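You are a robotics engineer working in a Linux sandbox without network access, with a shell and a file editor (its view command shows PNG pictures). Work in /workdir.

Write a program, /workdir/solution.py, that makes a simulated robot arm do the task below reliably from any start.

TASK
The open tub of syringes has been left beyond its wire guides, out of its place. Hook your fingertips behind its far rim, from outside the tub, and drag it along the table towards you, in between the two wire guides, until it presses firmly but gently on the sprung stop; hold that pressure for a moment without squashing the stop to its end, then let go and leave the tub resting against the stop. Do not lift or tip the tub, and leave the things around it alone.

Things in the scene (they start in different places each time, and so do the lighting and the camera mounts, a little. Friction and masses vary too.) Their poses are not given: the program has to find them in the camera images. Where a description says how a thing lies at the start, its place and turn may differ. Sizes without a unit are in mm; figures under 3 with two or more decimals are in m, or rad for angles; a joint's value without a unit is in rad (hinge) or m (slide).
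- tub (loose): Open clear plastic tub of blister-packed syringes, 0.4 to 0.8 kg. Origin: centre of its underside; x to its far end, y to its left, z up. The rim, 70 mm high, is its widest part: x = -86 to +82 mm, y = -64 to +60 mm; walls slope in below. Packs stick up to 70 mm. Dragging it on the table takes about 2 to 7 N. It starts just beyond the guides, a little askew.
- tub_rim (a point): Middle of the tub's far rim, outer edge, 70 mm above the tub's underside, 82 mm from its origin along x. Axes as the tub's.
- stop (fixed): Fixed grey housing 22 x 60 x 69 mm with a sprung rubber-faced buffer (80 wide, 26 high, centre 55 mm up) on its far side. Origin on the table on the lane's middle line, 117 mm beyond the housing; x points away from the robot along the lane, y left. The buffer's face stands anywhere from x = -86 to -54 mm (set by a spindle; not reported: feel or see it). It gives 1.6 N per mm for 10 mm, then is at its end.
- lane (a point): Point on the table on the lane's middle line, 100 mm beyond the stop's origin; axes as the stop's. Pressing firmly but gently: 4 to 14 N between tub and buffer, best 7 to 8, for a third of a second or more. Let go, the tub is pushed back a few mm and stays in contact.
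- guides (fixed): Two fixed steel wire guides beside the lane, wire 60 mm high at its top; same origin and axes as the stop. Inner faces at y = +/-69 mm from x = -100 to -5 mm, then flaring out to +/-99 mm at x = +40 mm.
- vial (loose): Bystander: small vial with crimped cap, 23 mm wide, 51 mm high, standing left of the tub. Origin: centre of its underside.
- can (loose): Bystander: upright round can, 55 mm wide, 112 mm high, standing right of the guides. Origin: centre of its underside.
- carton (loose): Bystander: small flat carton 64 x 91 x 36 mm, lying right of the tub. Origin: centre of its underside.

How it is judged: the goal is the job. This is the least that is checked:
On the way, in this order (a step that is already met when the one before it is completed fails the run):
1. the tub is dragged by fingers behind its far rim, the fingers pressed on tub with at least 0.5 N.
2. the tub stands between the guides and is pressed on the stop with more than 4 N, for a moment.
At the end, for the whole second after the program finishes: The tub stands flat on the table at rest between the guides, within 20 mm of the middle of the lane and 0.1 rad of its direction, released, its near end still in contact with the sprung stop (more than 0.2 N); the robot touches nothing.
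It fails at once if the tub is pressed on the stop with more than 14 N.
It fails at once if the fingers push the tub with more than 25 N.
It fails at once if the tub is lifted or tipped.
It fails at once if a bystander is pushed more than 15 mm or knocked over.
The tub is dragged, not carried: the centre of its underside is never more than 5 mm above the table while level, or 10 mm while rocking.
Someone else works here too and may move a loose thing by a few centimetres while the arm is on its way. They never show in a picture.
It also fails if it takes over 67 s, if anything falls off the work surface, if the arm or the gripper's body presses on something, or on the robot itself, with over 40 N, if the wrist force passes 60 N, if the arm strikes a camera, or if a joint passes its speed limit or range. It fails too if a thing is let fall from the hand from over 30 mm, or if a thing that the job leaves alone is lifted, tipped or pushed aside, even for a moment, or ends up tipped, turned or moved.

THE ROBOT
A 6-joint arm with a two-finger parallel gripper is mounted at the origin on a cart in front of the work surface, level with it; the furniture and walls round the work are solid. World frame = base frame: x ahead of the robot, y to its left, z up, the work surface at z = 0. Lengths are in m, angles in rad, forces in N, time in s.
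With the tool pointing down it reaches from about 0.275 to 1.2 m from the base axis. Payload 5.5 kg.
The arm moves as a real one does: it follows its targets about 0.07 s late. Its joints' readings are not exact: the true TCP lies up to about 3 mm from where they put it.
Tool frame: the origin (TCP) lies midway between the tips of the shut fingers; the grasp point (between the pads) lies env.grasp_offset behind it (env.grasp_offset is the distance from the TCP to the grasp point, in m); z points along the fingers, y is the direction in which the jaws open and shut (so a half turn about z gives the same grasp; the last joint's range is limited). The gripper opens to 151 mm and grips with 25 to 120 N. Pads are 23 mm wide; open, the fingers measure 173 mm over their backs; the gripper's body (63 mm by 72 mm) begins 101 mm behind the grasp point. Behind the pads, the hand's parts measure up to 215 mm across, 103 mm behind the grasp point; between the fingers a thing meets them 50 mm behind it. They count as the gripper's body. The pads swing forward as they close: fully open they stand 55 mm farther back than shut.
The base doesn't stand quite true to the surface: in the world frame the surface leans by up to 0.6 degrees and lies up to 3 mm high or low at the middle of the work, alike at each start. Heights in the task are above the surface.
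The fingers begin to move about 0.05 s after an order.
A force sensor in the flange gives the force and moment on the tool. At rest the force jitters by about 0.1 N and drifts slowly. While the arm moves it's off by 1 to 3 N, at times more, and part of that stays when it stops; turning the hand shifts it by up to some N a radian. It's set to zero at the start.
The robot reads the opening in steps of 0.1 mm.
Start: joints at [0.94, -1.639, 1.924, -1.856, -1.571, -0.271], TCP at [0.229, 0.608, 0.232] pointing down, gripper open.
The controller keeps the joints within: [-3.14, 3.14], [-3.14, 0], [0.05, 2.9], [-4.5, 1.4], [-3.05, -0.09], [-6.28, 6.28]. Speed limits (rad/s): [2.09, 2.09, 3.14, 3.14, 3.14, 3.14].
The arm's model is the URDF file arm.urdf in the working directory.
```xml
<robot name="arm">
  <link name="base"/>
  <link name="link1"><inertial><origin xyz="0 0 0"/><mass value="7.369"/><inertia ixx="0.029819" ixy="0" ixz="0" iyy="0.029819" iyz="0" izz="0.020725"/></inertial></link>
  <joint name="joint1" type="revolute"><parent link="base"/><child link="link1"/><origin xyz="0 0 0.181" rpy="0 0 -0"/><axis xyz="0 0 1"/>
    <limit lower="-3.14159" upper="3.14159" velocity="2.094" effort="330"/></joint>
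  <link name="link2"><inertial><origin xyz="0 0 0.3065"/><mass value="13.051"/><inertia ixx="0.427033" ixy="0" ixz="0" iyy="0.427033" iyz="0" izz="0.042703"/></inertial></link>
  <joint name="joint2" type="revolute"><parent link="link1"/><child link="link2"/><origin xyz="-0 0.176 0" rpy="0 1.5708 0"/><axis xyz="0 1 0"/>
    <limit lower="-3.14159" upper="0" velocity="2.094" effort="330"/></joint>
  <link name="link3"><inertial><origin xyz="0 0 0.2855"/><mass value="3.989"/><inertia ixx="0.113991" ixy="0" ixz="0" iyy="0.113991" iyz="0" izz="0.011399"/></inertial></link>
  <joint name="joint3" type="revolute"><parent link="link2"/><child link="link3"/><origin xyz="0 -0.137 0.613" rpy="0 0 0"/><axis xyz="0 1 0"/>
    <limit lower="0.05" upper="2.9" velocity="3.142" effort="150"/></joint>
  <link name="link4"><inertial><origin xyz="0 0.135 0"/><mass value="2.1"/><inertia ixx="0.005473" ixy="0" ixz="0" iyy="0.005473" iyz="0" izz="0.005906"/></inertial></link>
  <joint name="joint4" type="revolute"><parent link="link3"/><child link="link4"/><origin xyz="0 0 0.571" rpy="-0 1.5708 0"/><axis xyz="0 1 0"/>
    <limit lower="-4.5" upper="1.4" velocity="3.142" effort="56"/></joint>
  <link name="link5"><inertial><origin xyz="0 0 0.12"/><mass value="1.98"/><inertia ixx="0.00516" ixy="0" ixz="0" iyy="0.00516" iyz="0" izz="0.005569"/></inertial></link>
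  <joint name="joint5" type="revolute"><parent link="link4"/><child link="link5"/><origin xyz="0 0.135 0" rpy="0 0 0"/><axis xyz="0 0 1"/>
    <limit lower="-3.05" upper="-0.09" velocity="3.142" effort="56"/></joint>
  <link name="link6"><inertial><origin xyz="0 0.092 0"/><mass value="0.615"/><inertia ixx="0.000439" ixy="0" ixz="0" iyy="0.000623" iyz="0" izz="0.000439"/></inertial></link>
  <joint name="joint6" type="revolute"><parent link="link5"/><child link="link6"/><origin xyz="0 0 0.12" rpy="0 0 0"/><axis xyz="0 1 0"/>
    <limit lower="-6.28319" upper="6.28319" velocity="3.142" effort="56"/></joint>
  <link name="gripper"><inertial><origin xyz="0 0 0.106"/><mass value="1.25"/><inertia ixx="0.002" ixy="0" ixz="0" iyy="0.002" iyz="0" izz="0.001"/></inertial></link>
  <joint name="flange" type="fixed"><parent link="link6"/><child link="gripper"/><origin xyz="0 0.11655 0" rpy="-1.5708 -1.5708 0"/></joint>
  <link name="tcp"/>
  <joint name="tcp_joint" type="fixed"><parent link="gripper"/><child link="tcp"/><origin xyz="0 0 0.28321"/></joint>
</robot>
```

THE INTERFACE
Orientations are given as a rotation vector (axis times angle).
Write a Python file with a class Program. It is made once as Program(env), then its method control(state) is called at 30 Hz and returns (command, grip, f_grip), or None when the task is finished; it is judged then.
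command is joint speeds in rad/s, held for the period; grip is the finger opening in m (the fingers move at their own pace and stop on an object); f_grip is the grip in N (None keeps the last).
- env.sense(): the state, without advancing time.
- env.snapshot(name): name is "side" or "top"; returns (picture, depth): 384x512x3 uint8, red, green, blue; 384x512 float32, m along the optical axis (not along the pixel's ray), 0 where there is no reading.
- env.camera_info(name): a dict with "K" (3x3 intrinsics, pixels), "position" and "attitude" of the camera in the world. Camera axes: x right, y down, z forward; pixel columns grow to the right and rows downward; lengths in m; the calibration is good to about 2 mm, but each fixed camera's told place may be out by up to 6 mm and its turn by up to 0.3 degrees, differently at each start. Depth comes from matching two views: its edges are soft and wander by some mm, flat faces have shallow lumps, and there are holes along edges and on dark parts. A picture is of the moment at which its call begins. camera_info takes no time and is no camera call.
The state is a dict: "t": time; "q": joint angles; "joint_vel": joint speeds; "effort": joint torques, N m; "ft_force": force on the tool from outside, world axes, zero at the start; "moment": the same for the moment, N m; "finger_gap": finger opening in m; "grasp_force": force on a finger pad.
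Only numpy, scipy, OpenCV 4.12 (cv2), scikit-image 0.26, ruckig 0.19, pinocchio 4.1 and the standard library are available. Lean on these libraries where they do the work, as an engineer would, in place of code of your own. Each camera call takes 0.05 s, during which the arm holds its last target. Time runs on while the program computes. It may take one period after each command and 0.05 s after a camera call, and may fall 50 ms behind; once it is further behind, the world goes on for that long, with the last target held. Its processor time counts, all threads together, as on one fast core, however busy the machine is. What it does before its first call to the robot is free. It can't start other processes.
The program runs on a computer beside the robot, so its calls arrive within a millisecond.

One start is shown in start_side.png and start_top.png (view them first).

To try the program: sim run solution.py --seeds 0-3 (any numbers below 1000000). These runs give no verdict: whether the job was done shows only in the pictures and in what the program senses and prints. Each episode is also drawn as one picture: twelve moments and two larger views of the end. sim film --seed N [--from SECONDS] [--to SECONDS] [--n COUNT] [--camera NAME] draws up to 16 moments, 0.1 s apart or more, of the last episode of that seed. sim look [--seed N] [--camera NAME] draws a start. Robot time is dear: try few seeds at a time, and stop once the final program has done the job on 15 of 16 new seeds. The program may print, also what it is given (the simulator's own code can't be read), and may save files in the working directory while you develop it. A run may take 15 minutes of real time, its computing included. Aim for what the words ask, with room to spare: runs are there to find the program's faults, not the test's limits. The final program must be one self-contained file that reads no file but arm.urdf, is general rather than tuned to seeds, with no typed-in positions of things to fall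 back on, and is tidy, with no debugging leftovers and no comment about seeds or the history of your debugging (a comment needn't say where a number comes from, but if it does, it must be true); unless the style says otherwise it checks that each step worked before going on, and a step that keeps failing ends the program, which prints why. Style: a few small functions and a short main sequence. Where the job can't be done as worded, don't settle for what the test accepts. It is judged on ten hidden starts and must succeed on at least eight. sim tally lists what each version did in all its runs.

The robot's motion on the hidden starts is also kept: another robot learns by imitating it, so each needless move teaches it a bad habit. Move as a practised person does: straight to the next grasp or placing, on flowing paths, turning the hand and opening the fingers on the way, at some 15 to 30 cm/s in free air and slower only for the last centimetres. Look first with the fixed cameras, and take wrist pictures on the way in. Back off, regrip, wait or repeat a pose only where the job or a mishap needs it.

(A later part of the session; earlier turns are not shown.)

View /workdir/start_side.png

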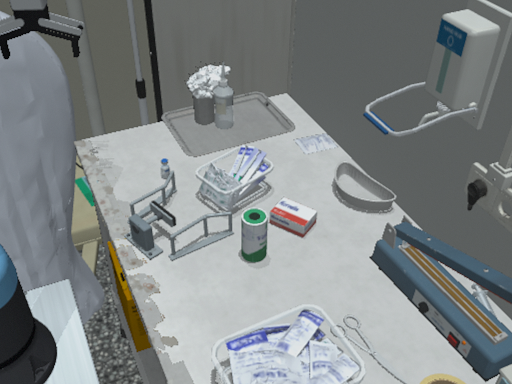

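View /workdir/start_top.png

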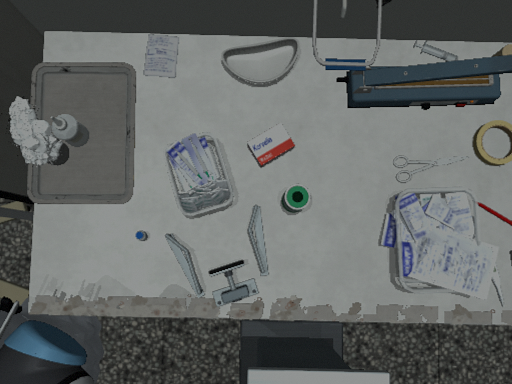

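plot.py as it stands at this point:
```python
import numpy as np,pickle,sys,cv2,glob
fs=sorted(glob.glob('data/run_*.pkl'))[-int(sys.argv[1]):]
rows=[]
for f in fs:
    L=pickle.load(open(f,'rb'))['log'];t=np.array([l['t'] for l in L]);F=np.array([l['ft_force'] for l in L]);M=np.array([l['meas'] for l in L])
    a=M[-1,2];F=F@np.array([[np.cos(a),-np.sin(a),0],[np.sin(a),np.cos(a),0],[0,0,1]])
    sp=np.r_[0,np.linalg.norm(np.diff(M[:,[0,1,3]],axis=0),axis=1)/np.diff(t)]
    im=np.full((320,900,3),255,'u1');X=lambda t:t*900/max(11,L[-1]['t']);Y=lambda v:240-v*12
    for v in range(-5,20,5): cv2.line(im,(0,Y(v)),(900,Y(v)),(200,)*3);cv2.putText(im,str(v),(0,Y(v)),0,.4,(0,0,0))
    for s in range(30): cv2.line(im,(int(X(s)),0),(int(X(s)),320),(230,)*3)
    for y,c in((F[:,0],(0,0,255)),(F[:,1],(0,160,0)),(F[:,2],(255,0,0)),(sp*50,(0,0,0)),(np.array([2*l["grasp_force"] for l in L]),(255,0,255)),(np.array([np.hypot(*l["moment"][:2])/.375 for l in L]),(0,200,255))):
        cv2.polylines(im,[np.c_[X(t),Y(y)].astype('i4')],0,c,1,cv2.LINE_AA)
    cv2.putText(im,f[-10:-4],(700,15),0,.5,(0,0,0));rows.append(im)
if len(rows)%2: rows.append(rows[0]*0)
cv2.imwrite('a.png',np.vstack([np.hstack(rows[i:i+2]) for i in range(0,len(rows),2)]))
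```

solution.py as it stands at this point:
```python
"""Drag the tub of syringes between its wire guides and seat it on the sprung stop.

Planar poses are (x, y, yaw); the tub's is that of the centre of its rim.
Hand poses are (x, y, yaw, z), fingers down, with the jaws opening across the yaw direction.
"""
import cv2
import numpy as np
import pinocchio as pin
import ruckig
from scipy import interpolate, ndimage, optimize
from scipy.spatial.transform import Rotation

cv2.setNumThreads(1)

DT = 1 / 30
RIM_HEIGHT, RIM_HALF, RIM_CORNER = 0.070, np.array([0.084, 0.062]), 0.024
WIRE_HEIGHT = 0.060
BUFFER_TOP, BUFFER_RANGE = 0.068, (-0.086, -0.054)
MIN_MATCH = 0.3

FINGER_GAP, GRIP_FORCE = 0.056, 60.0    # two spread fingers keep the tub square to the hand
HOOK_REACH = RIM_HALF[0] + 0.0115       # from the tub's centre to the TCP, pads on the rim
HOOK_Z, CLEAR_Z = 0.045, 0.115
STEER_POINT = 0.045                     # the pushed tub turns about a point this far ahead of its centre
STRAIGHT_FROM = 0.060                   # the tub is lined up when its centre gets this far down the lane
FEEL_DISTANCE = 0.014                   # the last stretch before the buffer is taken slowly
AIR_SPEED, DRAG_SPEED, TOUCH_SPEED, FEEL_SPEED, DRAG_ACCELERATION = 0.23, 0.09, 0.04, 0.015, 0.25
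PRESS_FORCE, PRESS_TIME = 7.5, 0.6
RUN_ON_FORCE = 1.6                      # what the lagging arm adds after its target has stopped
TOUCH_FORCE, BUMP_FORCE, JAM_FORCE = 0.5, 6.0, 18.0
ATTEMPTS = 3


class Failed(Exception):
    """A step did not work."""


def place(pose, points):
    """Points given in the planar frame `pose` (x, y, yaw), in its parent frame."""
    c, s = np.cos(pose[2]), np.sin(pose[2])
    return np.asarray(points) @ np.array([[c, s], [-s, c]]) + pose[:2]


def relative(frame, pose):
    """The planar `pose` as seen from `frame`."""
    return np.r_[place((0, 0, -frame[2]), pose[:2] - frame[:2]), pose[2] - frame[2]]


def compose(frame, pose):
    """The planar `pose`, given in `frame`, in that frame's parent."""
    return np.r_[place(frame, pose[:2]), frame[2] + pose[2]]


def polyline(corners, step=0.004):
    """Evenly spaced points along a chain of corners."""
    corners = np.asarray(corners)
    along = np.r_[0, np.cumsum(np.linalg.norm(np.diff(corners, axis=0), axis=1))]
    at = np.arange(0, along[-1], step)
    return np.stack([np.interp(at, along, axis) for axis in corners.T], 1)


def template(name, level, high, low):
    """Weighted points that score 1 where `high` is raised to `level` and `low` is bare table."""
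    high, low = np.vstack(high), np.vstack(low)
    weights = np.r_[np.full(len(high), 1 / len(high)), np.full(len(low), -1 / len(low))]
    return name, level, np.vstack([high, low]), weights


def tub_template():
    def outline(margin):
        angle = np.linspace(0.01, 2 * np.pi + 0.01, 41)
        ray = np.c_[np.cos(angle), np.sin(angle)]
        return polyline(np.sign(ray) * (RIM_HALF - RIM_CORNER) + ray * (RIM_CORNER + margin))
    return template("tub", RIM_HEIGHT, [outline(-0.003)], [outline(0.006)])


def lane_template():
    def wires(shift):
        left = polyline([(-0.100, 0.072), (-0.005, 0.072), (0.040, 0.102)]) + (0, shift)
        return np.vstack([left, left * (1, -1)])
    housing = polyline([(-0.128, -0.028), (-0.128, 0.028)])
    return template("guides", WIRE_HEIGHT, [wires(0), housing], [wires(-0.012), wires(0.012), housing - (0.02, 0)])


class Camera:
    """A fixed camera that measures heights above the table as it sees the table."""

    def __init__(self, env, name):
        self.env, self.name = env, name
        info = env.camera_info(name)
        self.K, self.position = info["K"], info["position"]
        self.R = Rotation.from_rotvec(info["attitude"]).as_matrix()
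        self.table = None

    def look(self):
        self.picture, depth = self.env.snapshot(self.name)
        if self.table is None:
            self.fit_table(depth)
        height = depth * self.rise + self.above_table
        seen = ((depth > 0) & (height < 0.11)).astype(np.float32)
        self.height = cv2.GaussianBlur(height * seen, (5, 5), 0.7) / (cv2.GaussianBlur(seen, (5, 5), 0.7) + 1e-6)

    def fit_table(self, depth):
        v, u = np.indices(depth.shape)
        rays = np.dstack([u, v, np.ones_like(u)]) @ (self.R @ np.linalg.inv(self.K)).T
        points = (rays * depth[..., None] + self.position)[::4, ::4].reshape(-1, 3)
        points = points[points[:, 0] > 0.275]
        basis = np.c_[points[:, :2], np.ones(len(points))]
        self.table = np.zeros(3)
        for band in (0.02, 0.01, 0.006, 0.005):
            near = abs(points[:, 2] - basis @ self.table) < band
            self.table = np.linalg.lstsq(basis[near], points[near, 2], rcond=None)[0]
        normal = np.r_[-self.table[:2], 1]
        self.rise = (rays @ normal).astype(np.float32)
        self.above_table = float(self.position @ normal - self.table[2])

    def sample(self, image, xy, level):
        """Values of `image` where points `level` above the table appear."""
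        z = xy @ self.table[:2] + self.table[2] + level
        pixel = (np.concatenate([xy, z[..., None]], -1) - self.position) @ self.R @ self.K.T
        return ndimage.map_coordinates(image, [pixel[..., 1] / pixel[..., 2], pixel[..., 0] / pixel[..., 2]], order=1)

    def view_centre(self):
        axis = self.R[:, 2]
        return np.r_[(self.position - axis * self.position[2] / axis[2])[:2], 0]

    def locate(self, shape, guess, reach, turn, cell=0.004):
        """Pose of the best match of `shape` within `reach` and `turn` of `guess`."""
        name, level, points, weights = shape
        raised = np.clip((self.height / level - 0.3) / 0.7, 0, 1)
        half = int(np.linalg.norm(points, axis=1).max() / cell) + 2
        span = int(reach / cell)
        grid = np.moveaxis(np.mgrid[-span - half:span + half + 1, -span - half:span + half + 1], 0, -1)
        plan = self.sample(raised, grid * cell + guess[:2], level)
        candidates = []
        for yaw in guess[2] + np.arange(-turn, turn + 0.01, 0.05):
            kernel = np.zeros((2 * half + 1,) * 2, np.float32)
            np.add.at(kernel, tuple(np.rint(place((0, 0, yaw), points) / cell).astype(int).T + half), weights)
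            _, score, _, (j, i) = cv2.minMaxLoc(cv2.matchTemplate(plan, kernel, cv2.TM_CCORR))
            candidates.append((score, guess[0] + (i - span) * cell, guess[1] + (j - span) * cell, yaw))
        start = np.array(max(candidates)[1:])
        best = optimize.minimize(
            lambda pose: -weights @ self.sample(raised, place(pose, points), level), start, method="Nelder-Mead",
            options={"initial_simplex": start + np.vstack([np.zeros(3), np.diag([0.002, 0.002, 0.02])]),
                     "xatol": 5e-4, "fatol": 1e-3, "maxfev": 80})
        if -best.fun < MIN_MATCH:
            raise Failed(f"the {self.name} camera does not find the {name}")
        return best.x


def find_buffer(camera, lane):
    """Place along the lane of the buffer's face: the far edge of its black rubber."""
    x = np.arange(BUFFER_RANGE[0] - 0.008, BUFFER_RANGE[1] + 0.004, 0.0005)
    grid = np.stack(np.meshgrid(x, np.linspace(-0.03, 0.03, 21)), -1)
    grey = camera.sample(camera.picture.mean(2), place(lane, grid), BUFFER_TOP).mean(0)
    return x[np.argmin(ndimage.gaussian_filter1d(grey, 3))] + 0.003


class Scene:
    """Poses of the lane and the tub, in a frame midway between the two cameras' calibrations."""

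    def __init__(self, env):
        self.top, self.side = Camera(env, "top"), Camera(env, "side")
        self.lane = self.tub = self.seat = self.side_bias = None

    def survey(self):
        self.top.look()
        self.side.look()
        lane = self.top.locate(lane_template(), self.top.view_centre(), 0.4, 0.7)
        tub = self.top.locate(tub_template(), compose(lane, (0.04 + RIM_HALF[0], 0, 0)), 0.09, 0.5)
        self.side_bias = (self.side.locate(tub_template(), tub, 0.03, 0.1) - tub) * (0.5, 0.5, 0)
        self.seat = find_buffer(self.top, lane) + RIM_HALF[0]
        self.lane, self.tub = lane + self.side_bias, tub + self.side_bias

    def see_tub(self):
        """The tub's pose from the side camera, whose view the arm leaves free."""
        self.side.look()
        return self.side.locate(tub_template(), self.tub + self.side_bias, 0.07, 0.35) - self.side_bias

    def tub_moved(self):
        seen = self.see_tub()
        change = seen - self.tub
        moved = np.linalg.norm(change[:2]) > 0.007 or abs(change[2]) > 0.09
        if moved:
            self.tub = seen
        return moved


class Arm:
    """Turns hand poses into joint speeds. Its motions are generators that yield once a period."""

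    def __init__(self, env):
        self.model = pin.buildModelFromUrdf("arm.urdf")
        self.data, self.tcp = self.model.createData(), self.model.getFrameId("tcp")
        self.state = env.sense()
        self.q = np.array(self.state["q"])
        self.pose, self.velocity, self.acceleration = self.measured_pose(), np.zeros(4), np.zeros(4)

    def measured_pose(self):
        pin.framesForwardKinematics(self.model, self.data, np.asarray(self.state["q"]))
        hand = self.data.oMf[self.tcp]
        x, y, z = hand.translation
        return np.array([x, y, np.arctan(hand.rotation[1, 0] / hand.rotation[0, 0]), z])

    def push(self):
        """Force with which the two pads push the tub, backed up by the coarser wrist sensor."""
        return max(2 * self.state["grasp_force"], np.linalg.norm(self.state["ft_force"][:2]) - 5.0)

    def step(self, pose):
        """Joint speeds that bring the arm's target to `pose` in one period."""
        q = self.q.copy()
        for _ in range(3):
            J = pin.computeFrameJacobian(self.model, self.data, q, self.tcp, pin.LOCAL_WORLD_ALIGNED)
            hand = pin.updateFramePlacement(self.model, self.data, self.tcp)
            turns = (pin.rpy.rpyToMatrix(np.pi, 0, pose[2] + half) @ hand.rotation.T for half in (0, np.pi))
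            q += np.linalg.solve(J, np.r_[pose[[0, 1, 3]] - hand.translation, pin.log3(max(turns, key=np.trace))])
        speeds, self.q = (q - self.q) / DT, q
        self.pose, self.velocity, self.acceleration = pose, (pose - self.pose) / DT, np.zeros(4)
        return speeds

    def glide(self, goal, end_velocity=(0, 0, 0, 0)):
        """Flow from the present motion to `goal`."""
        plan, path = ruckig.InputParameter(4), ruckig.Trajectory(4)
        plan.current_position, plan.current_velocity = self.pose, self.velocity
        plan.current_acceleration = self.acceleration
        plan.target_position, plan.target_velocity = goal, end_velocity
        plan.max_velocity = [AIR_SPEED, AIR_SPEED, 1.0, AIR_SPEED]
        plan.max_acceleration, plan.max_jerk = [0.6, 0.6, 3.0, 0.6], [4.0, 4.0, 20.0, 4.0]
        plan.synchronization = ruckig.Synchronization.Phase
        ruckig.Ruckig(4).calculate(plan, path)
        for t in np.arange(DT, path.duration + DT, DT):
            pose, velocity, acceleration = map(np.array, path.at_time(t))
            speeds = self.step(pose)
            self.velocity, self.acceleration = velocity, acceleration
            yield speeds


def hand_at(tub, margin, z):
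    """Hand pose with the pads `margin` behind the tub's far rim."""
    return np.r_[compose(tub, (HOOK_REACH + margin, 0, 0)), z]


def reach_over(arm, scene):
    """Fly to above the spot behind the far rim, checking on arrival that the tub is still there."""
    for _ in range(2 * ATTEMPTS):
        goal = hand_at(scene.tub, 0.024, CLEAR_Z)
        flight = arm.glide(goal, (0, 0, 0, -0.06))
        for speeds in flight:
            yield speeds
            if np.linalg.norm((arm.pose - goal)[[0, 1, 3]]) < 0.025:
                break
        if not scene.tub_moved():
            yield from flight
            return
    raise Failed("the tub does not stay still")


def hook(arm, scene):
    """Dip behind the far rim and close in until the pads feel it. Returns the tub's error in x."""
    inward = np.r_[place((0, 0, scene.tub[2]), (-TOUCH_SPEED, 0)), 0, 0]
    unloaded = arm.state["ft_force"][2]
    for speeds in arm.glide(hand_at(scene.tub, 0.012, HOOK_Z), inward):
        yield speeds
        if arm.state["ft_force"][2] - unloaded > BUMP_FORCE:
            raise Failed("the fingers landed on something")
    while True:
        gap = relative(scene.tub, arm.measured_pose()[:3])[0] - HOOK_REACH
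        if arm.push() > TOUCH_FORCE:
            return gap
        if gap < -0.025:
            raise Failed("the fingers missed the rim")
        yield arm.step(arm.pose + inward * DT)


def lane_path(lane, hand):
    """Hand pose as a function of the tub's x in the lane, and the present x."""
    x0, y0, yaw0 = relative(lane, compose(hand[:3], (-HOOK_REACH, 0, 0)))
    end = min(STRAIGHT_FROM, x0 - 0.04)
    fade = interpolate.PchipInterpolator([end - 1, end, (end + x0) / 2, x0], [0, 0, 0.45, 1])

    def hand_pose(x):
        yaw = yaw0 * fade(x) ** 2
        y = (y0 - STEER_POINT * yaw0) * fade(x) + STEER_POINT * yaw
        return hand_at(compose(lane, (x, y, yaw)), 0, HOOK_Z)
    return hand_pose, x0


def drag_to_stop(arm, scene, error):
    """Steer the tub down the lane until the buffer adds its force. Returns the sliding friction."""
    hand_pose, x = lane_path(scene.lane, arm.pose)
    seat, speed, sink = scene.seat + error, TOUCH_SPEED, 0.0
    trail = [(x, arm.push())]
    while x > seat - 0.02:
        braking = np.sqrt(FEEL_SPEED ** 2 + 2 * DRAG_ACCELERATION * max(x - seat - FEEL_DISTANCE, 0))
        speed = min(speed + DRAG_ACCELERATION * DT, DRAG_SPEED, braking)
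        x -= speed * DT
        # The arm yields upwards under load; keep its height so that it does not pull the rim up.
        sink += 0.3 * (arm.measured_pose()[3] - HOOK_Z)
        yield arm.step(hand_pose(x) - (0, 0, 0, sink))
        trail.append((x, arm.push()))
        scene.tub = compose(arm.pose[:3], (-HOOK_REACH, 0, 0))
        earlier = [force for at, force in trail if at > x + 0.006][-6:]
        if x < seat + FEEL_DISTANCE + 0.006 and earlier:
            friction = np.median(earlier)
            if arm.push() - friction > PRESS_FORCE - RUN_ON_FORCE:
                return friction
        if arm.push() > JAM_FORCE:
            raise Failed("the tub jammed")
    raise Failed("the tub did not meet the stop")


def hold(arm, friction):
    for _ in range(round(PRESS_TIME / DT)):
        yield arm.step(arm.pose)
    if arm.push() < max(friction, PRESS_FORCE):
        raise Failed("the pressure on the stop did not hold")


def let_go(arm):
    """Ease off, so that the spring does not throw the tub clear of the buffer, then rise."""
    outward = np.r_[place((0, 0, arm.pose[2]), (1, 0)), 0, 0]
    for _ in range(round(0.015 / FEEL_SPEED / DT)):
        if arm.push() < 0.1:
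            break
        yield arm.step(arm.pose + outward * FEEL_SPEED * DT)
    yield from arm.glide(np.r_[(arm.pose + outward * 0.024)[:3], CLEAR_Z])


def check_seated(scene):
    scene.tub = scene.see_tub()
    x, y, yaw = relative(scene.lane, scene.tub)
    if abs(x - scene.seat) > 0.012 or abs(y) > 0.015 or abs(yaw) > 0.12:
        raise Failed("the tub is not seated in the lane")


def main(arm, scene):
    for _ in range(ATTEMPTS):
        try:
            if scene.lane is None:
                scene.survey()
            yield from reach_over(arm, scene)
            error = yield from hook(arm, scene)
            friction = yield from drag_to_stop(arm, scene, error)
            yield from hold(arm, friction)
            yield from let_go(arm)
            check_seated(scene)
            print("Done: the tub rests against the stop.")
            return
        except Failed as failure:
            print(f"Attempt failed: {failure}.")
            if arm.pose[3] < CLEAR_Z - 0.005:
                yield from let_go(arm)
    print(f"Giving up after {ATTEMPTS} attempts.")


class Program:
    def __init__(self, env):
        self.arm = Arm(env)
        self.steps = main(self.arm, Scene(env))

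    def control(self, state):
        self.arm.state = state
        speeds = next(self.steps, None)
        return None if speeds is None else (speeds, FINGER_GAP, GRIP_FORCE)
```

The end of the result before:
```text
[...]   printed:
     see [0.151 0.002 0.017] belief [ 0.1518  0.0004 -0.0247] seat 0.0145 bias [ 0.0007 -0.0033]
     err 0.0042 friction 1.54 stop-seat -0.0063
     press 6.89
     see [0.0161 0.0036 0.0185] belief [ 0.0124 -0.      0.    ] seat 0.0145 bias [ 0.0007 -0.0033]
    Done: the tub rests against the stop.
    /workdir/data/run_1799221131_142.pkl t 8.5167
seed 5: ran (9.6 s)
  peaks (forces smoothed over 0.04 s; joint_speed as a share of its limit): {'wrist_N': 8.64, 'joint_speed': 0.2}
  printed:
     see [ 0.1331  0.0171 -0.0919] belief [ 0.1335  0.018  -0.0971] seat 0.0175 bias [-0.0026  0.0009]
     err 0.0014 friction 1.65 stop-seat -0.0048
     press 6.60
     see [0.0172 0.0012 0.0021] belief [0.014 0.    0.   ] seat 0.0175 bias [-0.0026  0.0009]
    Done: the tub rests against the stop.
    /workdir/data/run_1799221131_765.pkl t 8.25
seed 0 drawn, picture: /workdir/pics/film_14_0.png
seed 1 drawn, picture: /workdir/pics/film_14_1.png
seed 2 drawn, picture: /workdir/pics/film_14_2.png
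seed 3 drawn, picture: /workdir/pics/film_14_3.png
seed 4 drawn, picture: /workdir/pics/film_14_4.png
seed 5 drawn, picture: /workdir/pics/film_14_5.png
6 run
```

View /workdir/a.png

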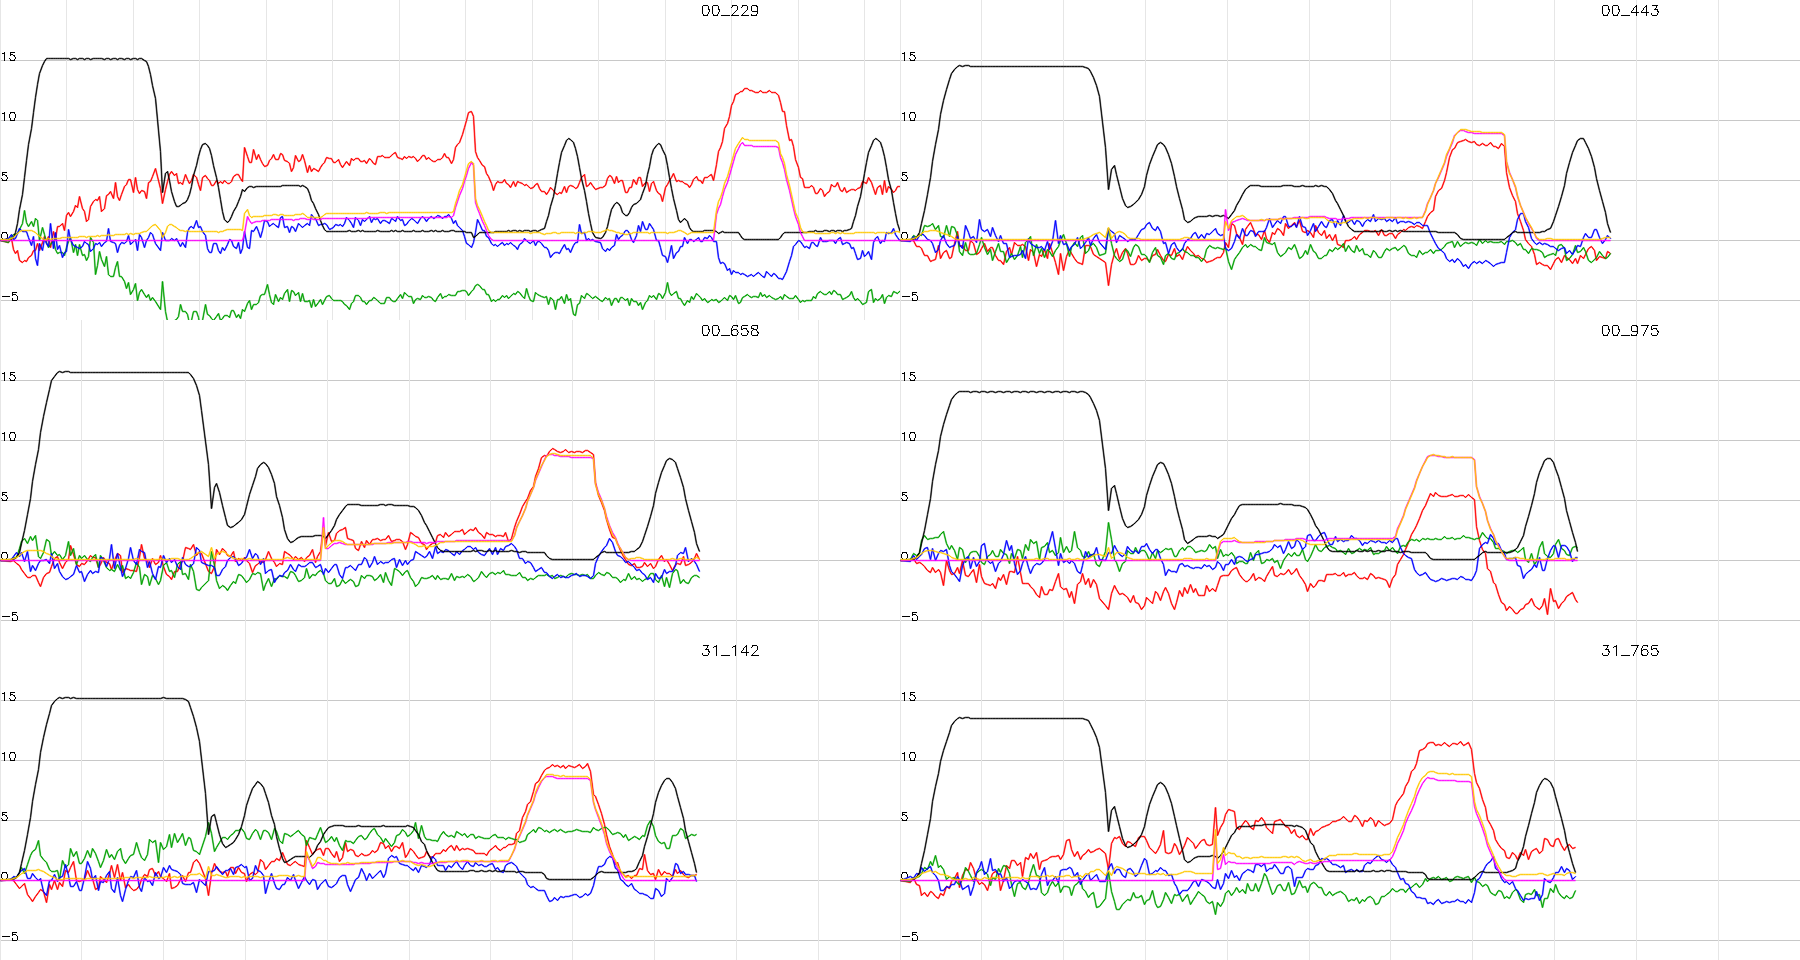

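```bash
cd /workdir; python3 - <<'E'
s=open('solution.py').read()
def rep(a,b):
    global s
    assert s.count(a)==1,a
    s=s.replace(a,b)
rep('''    def push(self):''','''    def tare(self):
        self.force_offset = np.array(self.state["ft_force"])

    def wrist_force(self):
        return self.state["ft_force"] - self.force_offset

    def push(self):''')
rep('np.linalg.norm(self.state["ft_force"][:2]) - 5.0)','np.linalg.norm(self.wrist_force()[:2]) - WRIST_ERROR)')
rep('''np.zeros(4), np.zeros(4)

''','''np.zeros(4), np.zeros(4)
        self.force_offset = np.zeros(3)

''')
rep('ATTEMPTS = 3','WRIST_ERROR = 5.0                       # allowance for the wrist sensor\'s drift while moving\nATTEMPTS = 3')
rep('''    unloaded = arm.state["ft_force"][2]
''','''    arm.tare()
''')
rep('arm.state["ft_force"][2] - unloaded > BUMP','arm.wrist_force()[2] > BUMP')
rep('''        if arm.push() > TOUCH_FORCE:''','''        if 2 * arm.state["grasp_force"] > TOUCH_FORCE:''')
rep('if gap < -0.025:','if gap < -0.025 or arm.push() > BUMP_FORCE:')
rep('< 0.025:\n                break','< 0.015:\n                break')
rep('''        earlier = [force for at, force in trail if at > x + 0.006][-6:]
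        if x < seat + FEEL_DISTANCE + 0.006 and earlier:
            friction = np.median(earlier)
            if arm.push() - friction > PRESS_FORCE - RUN_ON_FORCE:
                return friction
''','''        # Friction is the push of some millimetres ago, before the buffer could have begun to add to it.
        friction = np.median([force for at, force in trail if at > x + 0.006][-6:] or [0.0])
        if x < seat + FEEL_DISTANCE + 0.006 and arm.push() - friction > PRESS_FORCE - RUN_ON_FORCE:
            return friction
''')
rep('''    trail = [(x, arm.push())]
''','''    trail = []
''')
rep('''    if arm.push() < max(friction, PRESS_FORCE):''','''    if arm.push() < PRESS_FORCE - RUN_ON_FORCE:''')
rep('def hold(arm, friction):','def hold(arm):')
rep('yield from hold(arm, friction)','yield from hold(arm)')
rep('friction = yield from drag','yield from drag')
rep('            return friction\n','            return\n')
rep('until the buffer adds its force. Returns the sliding friction.','until the buffer adds its force to the sliding friction.')
open('solution.py','w').write(s)
s=open('logwrap.txt').read()
s=s[:s.index('_d=drag')]+'''_d=drag_to_stop
def drag_to_stop(arm,scene,error):
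    P=[]
    for v in _d(arm,scene,error):
        yield v; P.append(arm.push())
    arm.fr=P[-18] if len(P)>18 else 0
    print(" err %.4f friction %.2f maxdrag %.1f stop-seat %.4f"%(error,arm.fr,max(P[:-18] or [0]),relative(scene.lane,scene.tub)[0]-scene.seat-error))
_h=hold
def hold(arm):
    yield from _h(arm); print(" press %.2f"%(arm.push()-arm.fr))
'''
open('logwrap.txt','w').write(s)
E
cat solution.py logwrap.txt > dev.py; sim run dev.py --seeds 10-17 | grep -v drawn; python3 plot.py 8; sim tally
```

View /workdir/a.png

```text
seed 10: ran (9.8 s)
  peaks (forces smoothed over 0.04 s; joint_speed as a share of its limit): {'wrist_N': 8.46, 'joint_speed': 0.26}
  printed:
     see [ 0.1443  0.0149 -0.0548] belief [ 0.1422  0.0135 -0.0726] seat 0.0150 bias [-0.0031 -0.0015]
     err 0.0027 friction 1.21 maxdrag 1.3 stop-seat -0.0070
     press 6.90
     see [ 0.0184  0.0047 -0.0404] belief [0.0108 0.     0.    ] seat 0.0150 bias [-0.0031 -0.0015]
    Done: the tub rests against the stop.
    /workdir/data/run_1799221222_402.pkl t 8.45
seed 11: ran (9.8 s)
  peaks (forces smoothed over 0.04 s; joint_speed as a share of its limit): {'wrist_N': 8.54, 'joint_speed': 0.24}
  printed:
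     see [0.1566 0.0067 0.0355] belief [0.155  0.0065 0.0018] seat 0.0105 bias [ 0.002  -0.0002]
     err 0.0040 friction 1.37 maxdrag 1.9 stop-seat -0.0046
     press 6.71
     see [ 0.0148  0.001  -0.0012] belief [0.0099 0.     0.    ] seat 0.0105 bias [ 0.002  -0.0002]
    Done: the tub rests against the stop.
    /workdir/data/run_1799221222_489.pkl t 8.45
seed 12: ran (9.97 s)
  peaks (forces smoothed over 0.04 s; joint_speed as a share of its limit): {'wrist_N': 9.44, 'joint_speed': 0.22}
  printed:
     see [0.1521 0.0133 0.0337] belief [0.1506 0.0129 0.0359] seat -0.0030 bias [-0.0059 -0.0023]
     err 0.0013 friction 2.09 maxdrag 2.1 stop-seat -0.0031
     press 7.02
     see [ 0.0011 -0.0009 -0.0207] belief [-0.0047  0.      0.    ] seat -0.0030 bias [-0.0059 -0.0023]
    Done: the tub rests against the stop.
    /workdir/data/run_1799221222_374.pkl t 8.6167
seed 13: ran (9.83 s)
  peaks (forces smoothed over 0.04 s; joint_speed as a share of its limit): {'wrist_N': 8.93, 'joint_speed': 0.2}
  printed:
     see [0.1513 0.016  0.1425] belief [0.1515 0.0159 0.1173] seat 0.0205 bias [-0.0046 -0.0033]
     err -0.0026 friction 1.54 maxdrag 1.5 stop-seat -0.0039
     press 6.95
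     see [ 0.0227  0.0032 -0.0216] belief [ 0.0141 -0.      0.    ] seat 0.0205 bias [-0.0046 -0.0033]
    Done: the tub rests against the stop.
    /workdir/data/run_1799221222_387.pkl t 8.4833
seed 14: ran (9.5 s)
  peaks (forces smoothed over 0.04 s; joint_speed as a share of its limit): {'wrist_N': 8.0, 'joint_speed': 0.26}
  printed:
     see [ 0.1478  0.0006 -0.1562] belief [ 0.1463  0.0004 -0.1617] seat 0.0205 bias [-0.0023 -0.0059]
     err -0.0011 friction 0.89 maxdrag 0.9 stop-seat -0.0017
     press 6.86
     see [ 0.0248  0.002  -0.027 ] belief [ 0.0177 -0.      0.    ] seat 0.0205 bias [-0.0023 -0.0059]
    Done: the tub rests against the stop.
    /workdir/data/run_1799221254_317.pkl t 8.15
seed 15: ran (9.57 s)
  peaks (forces smoothed over 0.04 s; joint_speed as a share of its limit): {'wrist_N': 9.07, 'joint_speed': 0.27}
  printed:
     see [ 0.1394 -0.0092 -0.1552] belief [ 0.1385 -0.0083 -0.1743] seat 0.0255 bias [-0.0024 -0.0024]
     err 0.0012 friction 1.44 maxdrag 1.9 stop-seat -0.0048
     press 7.19
     see [ 0.0304  0.0038 -0.0647] belief [0.0219 0.     0.    ] seat 0.0255 bias [-0.0024 -0.0024]
    Done: the tub rests against the stop.
    /workdir/data/run_1799221256_074.pkl t 8.2167
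seed 16: ran (9.73 s)
  peaks (forces smoothed over 0.04 s; joint_speed as a share of its limit): {'wrist_N': 8.98, 'joint_speed': 0.21}
  printed:
     see [0.1352 0.0092 0.03  ] belief [0.1351 0.0082 0.0599] seat 0.0020 bias [ 0.001  -0.0009]
     err 0.0015 friction 1.66 maxdrag 1.7 stop-seat -0.0055
     press 7.00
     see [ 0.0027 -0.0004  0.0321] belief [-0.002  0.     0.   ] seat 0.0020 bias [ 0.001  -0.0009]
    Done: the tub rests against the stop.
    /workdir/data/run_1799221256_235.pkl t 8.3833
seed 17: ran (9.67 s)
  peaks (forces smoothed over 0.04 s; joint_speed as a share of its limit): {'wrist_N': 8.71, 'joint_speed': 0.25}
  printed:
     see [ 0.1501 -0.0178  0.0561] belief [ 0.1509 -0.0181  0.0354] seat 0.0280 bias [-0.    -0.005]
     err 0.0042 friction 1.75 maxdrag 1.8 stop-seat -0.0047
     press 6.66
     see [ 0.0277  0.0015 -0.0089] belief [0.0275 0.     0.    ] seat 0.0280 bias [-0.    -0.005]
    Done: the tub rests against the stop.
    /workdir/data/run_1799221258_222.pkl t 8.3167
8 run
version 1, probe.py: 6 runs, on seeds 0-5; peak wrist force 0 N, highest fall 0 mm, largest shift of a thing to be left alone 0 mm
version 2, dev.py: 2 runs, on seeds 2-3; peak wrist force 10 N, highest fall 0 mm, largest shift of a thing to be left alone 0 mm
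version 3, dev.py: 6 runs, on seeds 0-5; peak wrist force 9 N, highest fall 0 mm, largest shift of a thing to be left alone 0 mm
version 4, dev.py: 8 runs, on seeds 10-17; peak wrist force 9 N, highest fall 0 mm, largest shift of a thing to be left alone 0 mm
The program as it stands hasn't run.
```

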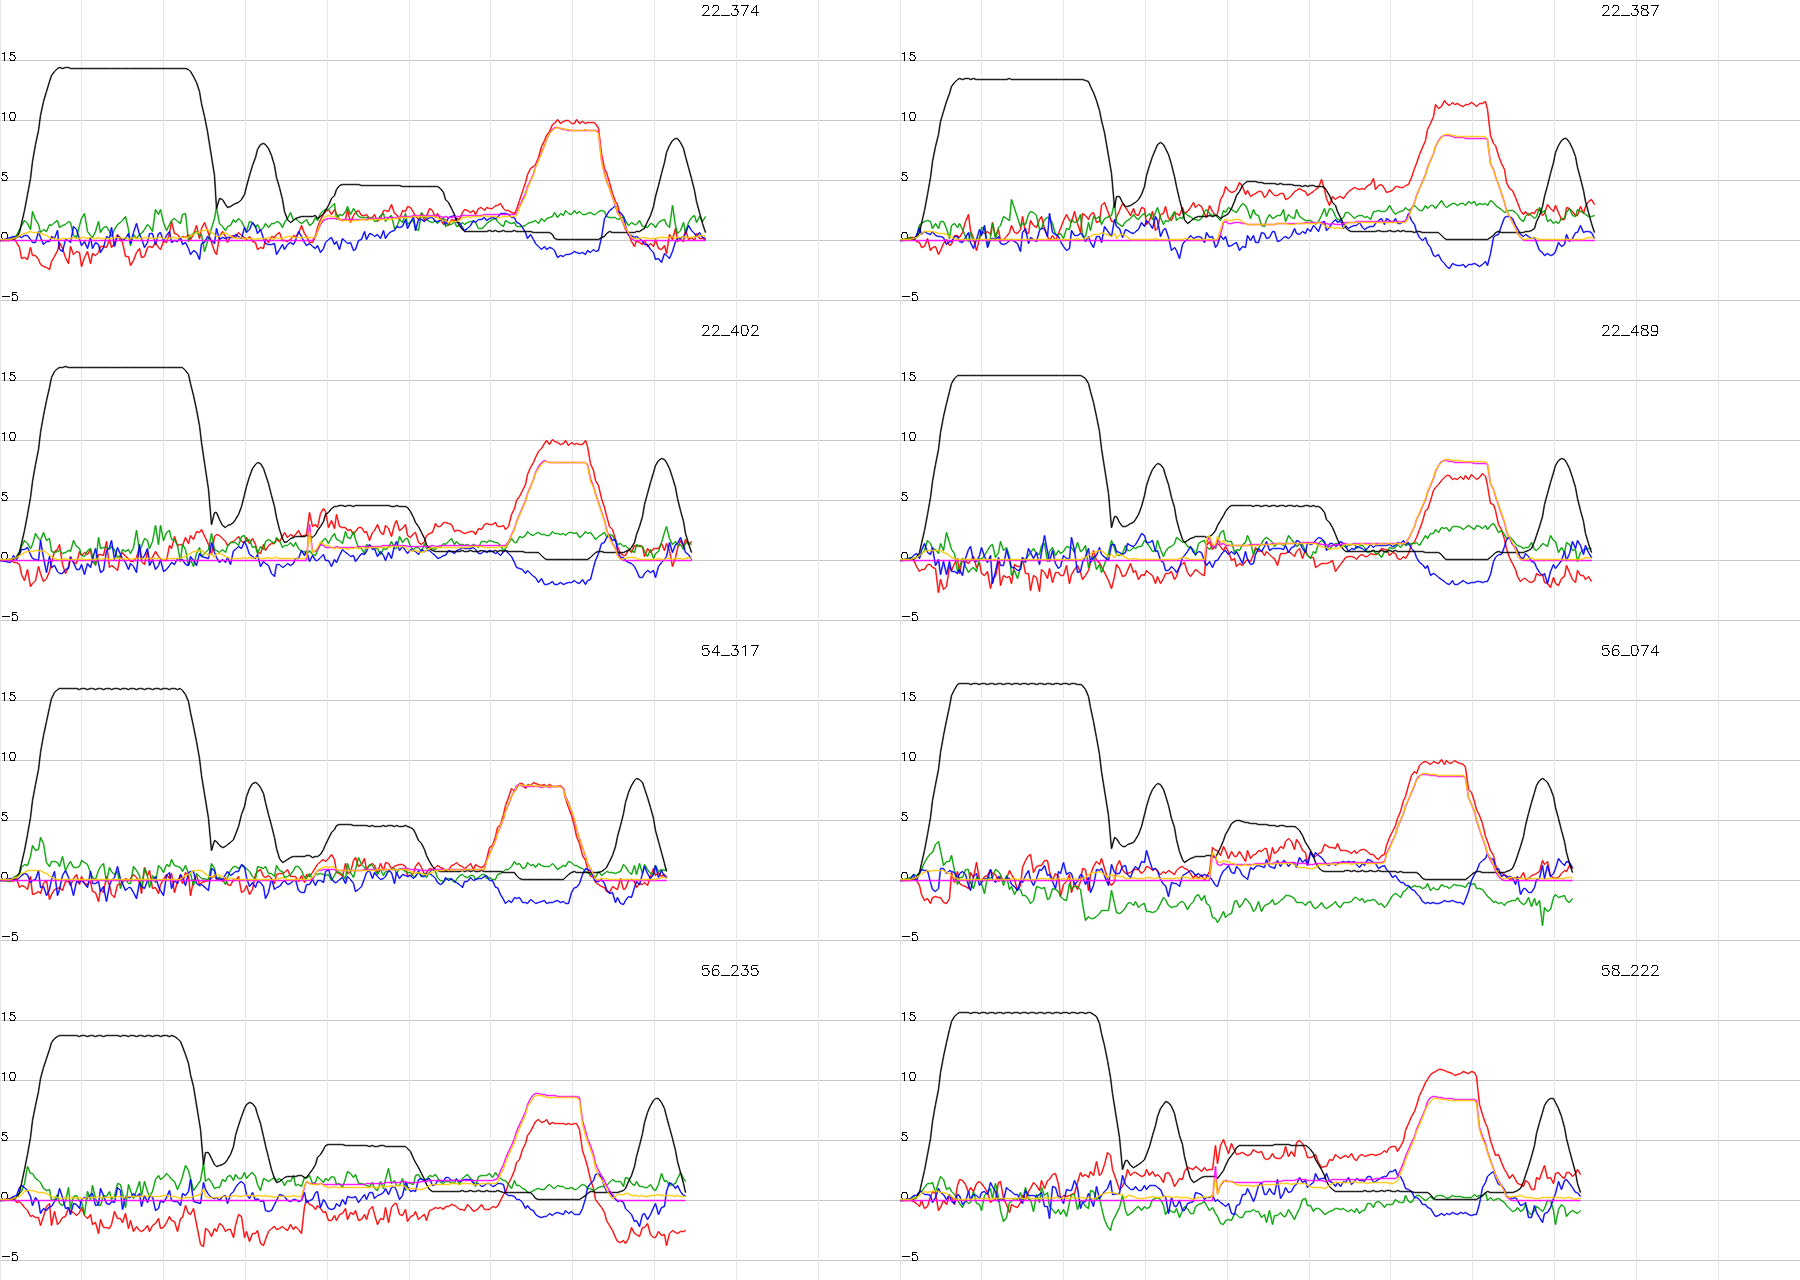

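```bash
cd /workdir; python3 - <<'E'
s=open('solution.py').read()
def rep(a,b):
    global s
    assert s.count(a)==1,a
    s=s.replace(a,b)
rep('''    for _ in range(round(0.015 / FEEL_SPEED / DT)):
        if arm.push() < 0.1:
            break
        yield arm.step(arm.pose + outward * FEEL_SPEED * DT)
''','''    for _ in range(round(2.0 / DT)):
        if arm.push() < 0.05:
            break
        yield arm.step(arm.pose + outward * min(FEEL_SPEED, 0.002 + 0.002 * arm.push()) * DT)
''')
rep('JAM_FORCE = 0.5,','JAM_FORCE = 0.3,')
open('solution.py','w').write(s)
E
cat > stress.txt <<'E'

_main=main
def main(arm,scene):
    scene.survey()
    sg=np.sign(relative(scene.lane,scene.tub)[1]) or 1
    if abs(relative(scene.lane,scene.tub)[1])<.003: sg=1
    def side(y,z):
        p=compose(scene.tub,(-0.005,sg*y,0)); p[2]+=np.pi/2*(-1 if p[2]>0 else 1)*0; return np.r_[p,z]
    yield from arm.glide(side(-.125,.13)); yield from arm.glide(side(-.125,.05))
    for y in np.arange(-.125,-.101+.028,.001): yield arm.step(side(y,.05))
    yield from arm.glide(side(-.09,.13))
    yield from arm.glide(np.r_[.45,.4,0,.2])
    yield from _main(arm,scene)
_lg=let_go
def let_go(arm):
    out=np.r_[place((0,0,arm.pose[2]),(1,0)),0,0]; p0=arm.pose.copy(); z=arm.pose[3]
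    X=lambda: 1000*(arm.measured_pose()-p0)@out
    print(" hold x %.2f push %.2f"%(X(),arm.push()))
    g=_lg(arm)
    for v in g:
        yield v
        if arm.push()<.05: break
    print(" free at %.2f"%X())
    yield from arm.glide(arm.pose+out*.002)
    for _ in range(75): yield arm.step(arm.pose)
    o=[]
    for _ in range(70):
        yield arm.step(arm.pose-out*.002*DT); o.append((round(X(),2),round(arm.push(),2)))
    print([(float(a),float(b)) for a,b in o[22::2]])
    yield from _lg(arm)
E
cat solution.py logwrap.txt stress.txt > dev.py; sim run dev.py --seeds 14-14; sim run dev.py --seeds 0-1; python3 plot.py 3
```

View /workdir/a.png

```text
seed 14: ran (23.88 s)
  peaks (forces smoothed over 0.04 s; joint_speed as a share of its limit): {'wrist_N': 8.33, 'joint_speed': 0.26}
  printed:
     see [ 0.1532  0.0317 -0.1324] belief [ 0.1463  0.0004 -0.1617] seat 0.0205 bias [-0.0023 -0.0059]
     see [ 0.1527  0.0318 -0.1437] belief [ 0.1532  0.0317 -0.1324] seat 0.0205 bias [-0.0023 -0.0059]
     err -0.0001 friction 0.91 maxdrag 0.9 stop-seat -0.0030
     press 7.16
     hold x 0.95 push 8.08
     free at 5.94
    [(6.65, 0.0), (6.52, 0.0), (6.39, 0.0), (6.25, 0.0), (6.12, 0.0), (5.99, 0.36), (5.93, 1.06), (5.85, 1.4), (5.73, 1.54), (5.61, 1.68), (5.49, 1.83), (5.37, 1.98), (5.25, 2.13), (5.13, 2.28), (5.01, 2.43), (4.89, 2.58), (4.77, 2.73), (4.65, 2.88), (4.53, 3.03), (4.41, 3.19), (4.29, 3.35), (4.18, 3.51), (4.07, 3.67), (3.96, 3.83)]
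     see [ 0.0255 -0.0012 -0.0509] belief [ 0.0174 -0.      0.    ] seat 0.0205 bias [-0.0023 -0.0059]
    Done: the tub rests against the stop.
    /workdir/data/run_1799221344_317.pkl t 22.5333
seed 14 drawn, picture: /workdir/pics/film_23_14.png
1 run
seed 0: ran (31.12 s)
  peaks (forces smoothed over 0.04 s; joint_speed as a share of its limit): {'wrist_N': 15.05, 'joint_speed': 0.26}
  printed:
     see [ 0.1483  0.0439 -0.2183] belief [ 0.1424  0.0154 -0.1934] seat 0.0165 bias [-0.0034  0.0003]
     see [ 0.1493  0.0446 -0.2192] belief [ 0.1483  0.0439 -0.2183] seat 0.0165 bias [-0.0034  0.0003]
    Attempt failed: the tub jammed.
     hold x 7.36 push 19.40
     free at 2.07
    [(1.31, 0.0), (1.18, 0.0), (1.05, 0.0), (0.91, 0.0), (0.78, 0.0), (0.64, 0.0), (0.51, 0.0), (0.38, 0.0), (0.25, 0.0), (0.11, 0.0), (-0.02, 0.0), (-0.15, 0.0), (-0.29, 0.0), (-0.42, 0.0), (-0.56, 0.0), (-0.69, 0.0), (-0.82, 0.0), (-0.95, 0.0), (-1.09, 0.0), (-1.22, 0.0), (-1.36, 0.0), (-1.49, 0.0), (-1.62, 0.0), (-1.75, 0.22)]
     see [ 0.1007  0.0321 -0.0771] belief [ 0.102   0.022  -0.0421] seat 0.0165 bias [-0.0034  0.0003]
     see [ 0.1022  0.0322 -0.1168] belief [ 0.1007  0.0321 -0.0771] seat 0.0165 bias [-0.0034  0.0003]
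     err -0.0014 friction 1.78 maxdrag 2.1 stop-seat -0.0066
     press 7.08
     hold x 1.20 push 8.86
     free at 5.80
    [(6.49, 0.0), (6.36, 0.0), (6.23, 0.0), (6.09, 0.0), (5.98, 0.48), (5.91, 1.12), (5.85, 1.79), (5.78, 2.35), (5.68, 2.51), (5.56, 2.64), (5.44, 2.78), (5.32, 2.92), (5.19, 3.06), (5.07, 3.2), (4.96, 3.34), (4.84, 3.5), (4.73, 3.65), (4.62, 3.8), (4.5, 3.96), (4.39, 4.11), (4.28, 4.26), (4.18, 4.42), (4.07, 4.57), (3.96, 4.72)]
     see [ 0.0163  0.0006 -0.0152] belief [ 0.0085 -0.      0.    ] seat 0.0165 bias [-0.0034  0.0003]
    Done: the tub rests against the stop.
    /workdir/data/run_1799221413_229.pkl t 29.7667
seed 1: ran (21.62 s)
  peaks (forces smoothed over 0.04 s; joint_speed as a share of its limit): {'wrist_N': 8.8, 'joint_speed': 0.33}
  printed:
     see [ 0.145  -0.0499  0.0271] belief [ 0.1456 -0.0204  0.0111] seat 0.0290 bias [ 0.0019 -0.0077]
     see [ 0.1462 -0.0498  0.0113] belief [ 0.145  -0.0499  0.0271] seat 0.0290 bias [ 0.0019 -0.0077]
     err 0.0016 friction 1.70 maxdrag 2.2 stop-seat -0.0058
     press 6.75
     hold x 1.04 push 8.45
     free at 5.09
    [(5.81, 0.0), (5.68, 0.0), (5.54, 0.0), (5.41, 0.0), (5.28, 0.0), (5.16, 0.44), (5.09, 1.11), (5.03, 1.87), (4.96, 2.56), (4.87, 2.7), (4.75, 2.84), (4.62, 2.98), (4.5, 3.13), (4.38, 3.28), (4.26, 3.42), (4.14, 3.57), (4.02, 3.71), (3.89, 3.86), (3.77, 4.0), (3.66, 4.15), (3.53, 4.3), (3.41, 4.45), (3.3, 4.61), (3.19, 4.76)]
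     see [0.0308 0.0002 0.0109] belief [ 0.0247 -0.      0.    ] seat 0.0290 bias [ 0.0019 -0.0077]
    Done: the tub rests against the stop.
    /workdir/data/run_1799221413_975.pkl t 20.2667
seed 0 drawn, picture: /workdir/pics/film_25_0.png
seed 1 drawn, picture: /workdir/pics/film_25_1.png
2 run
```

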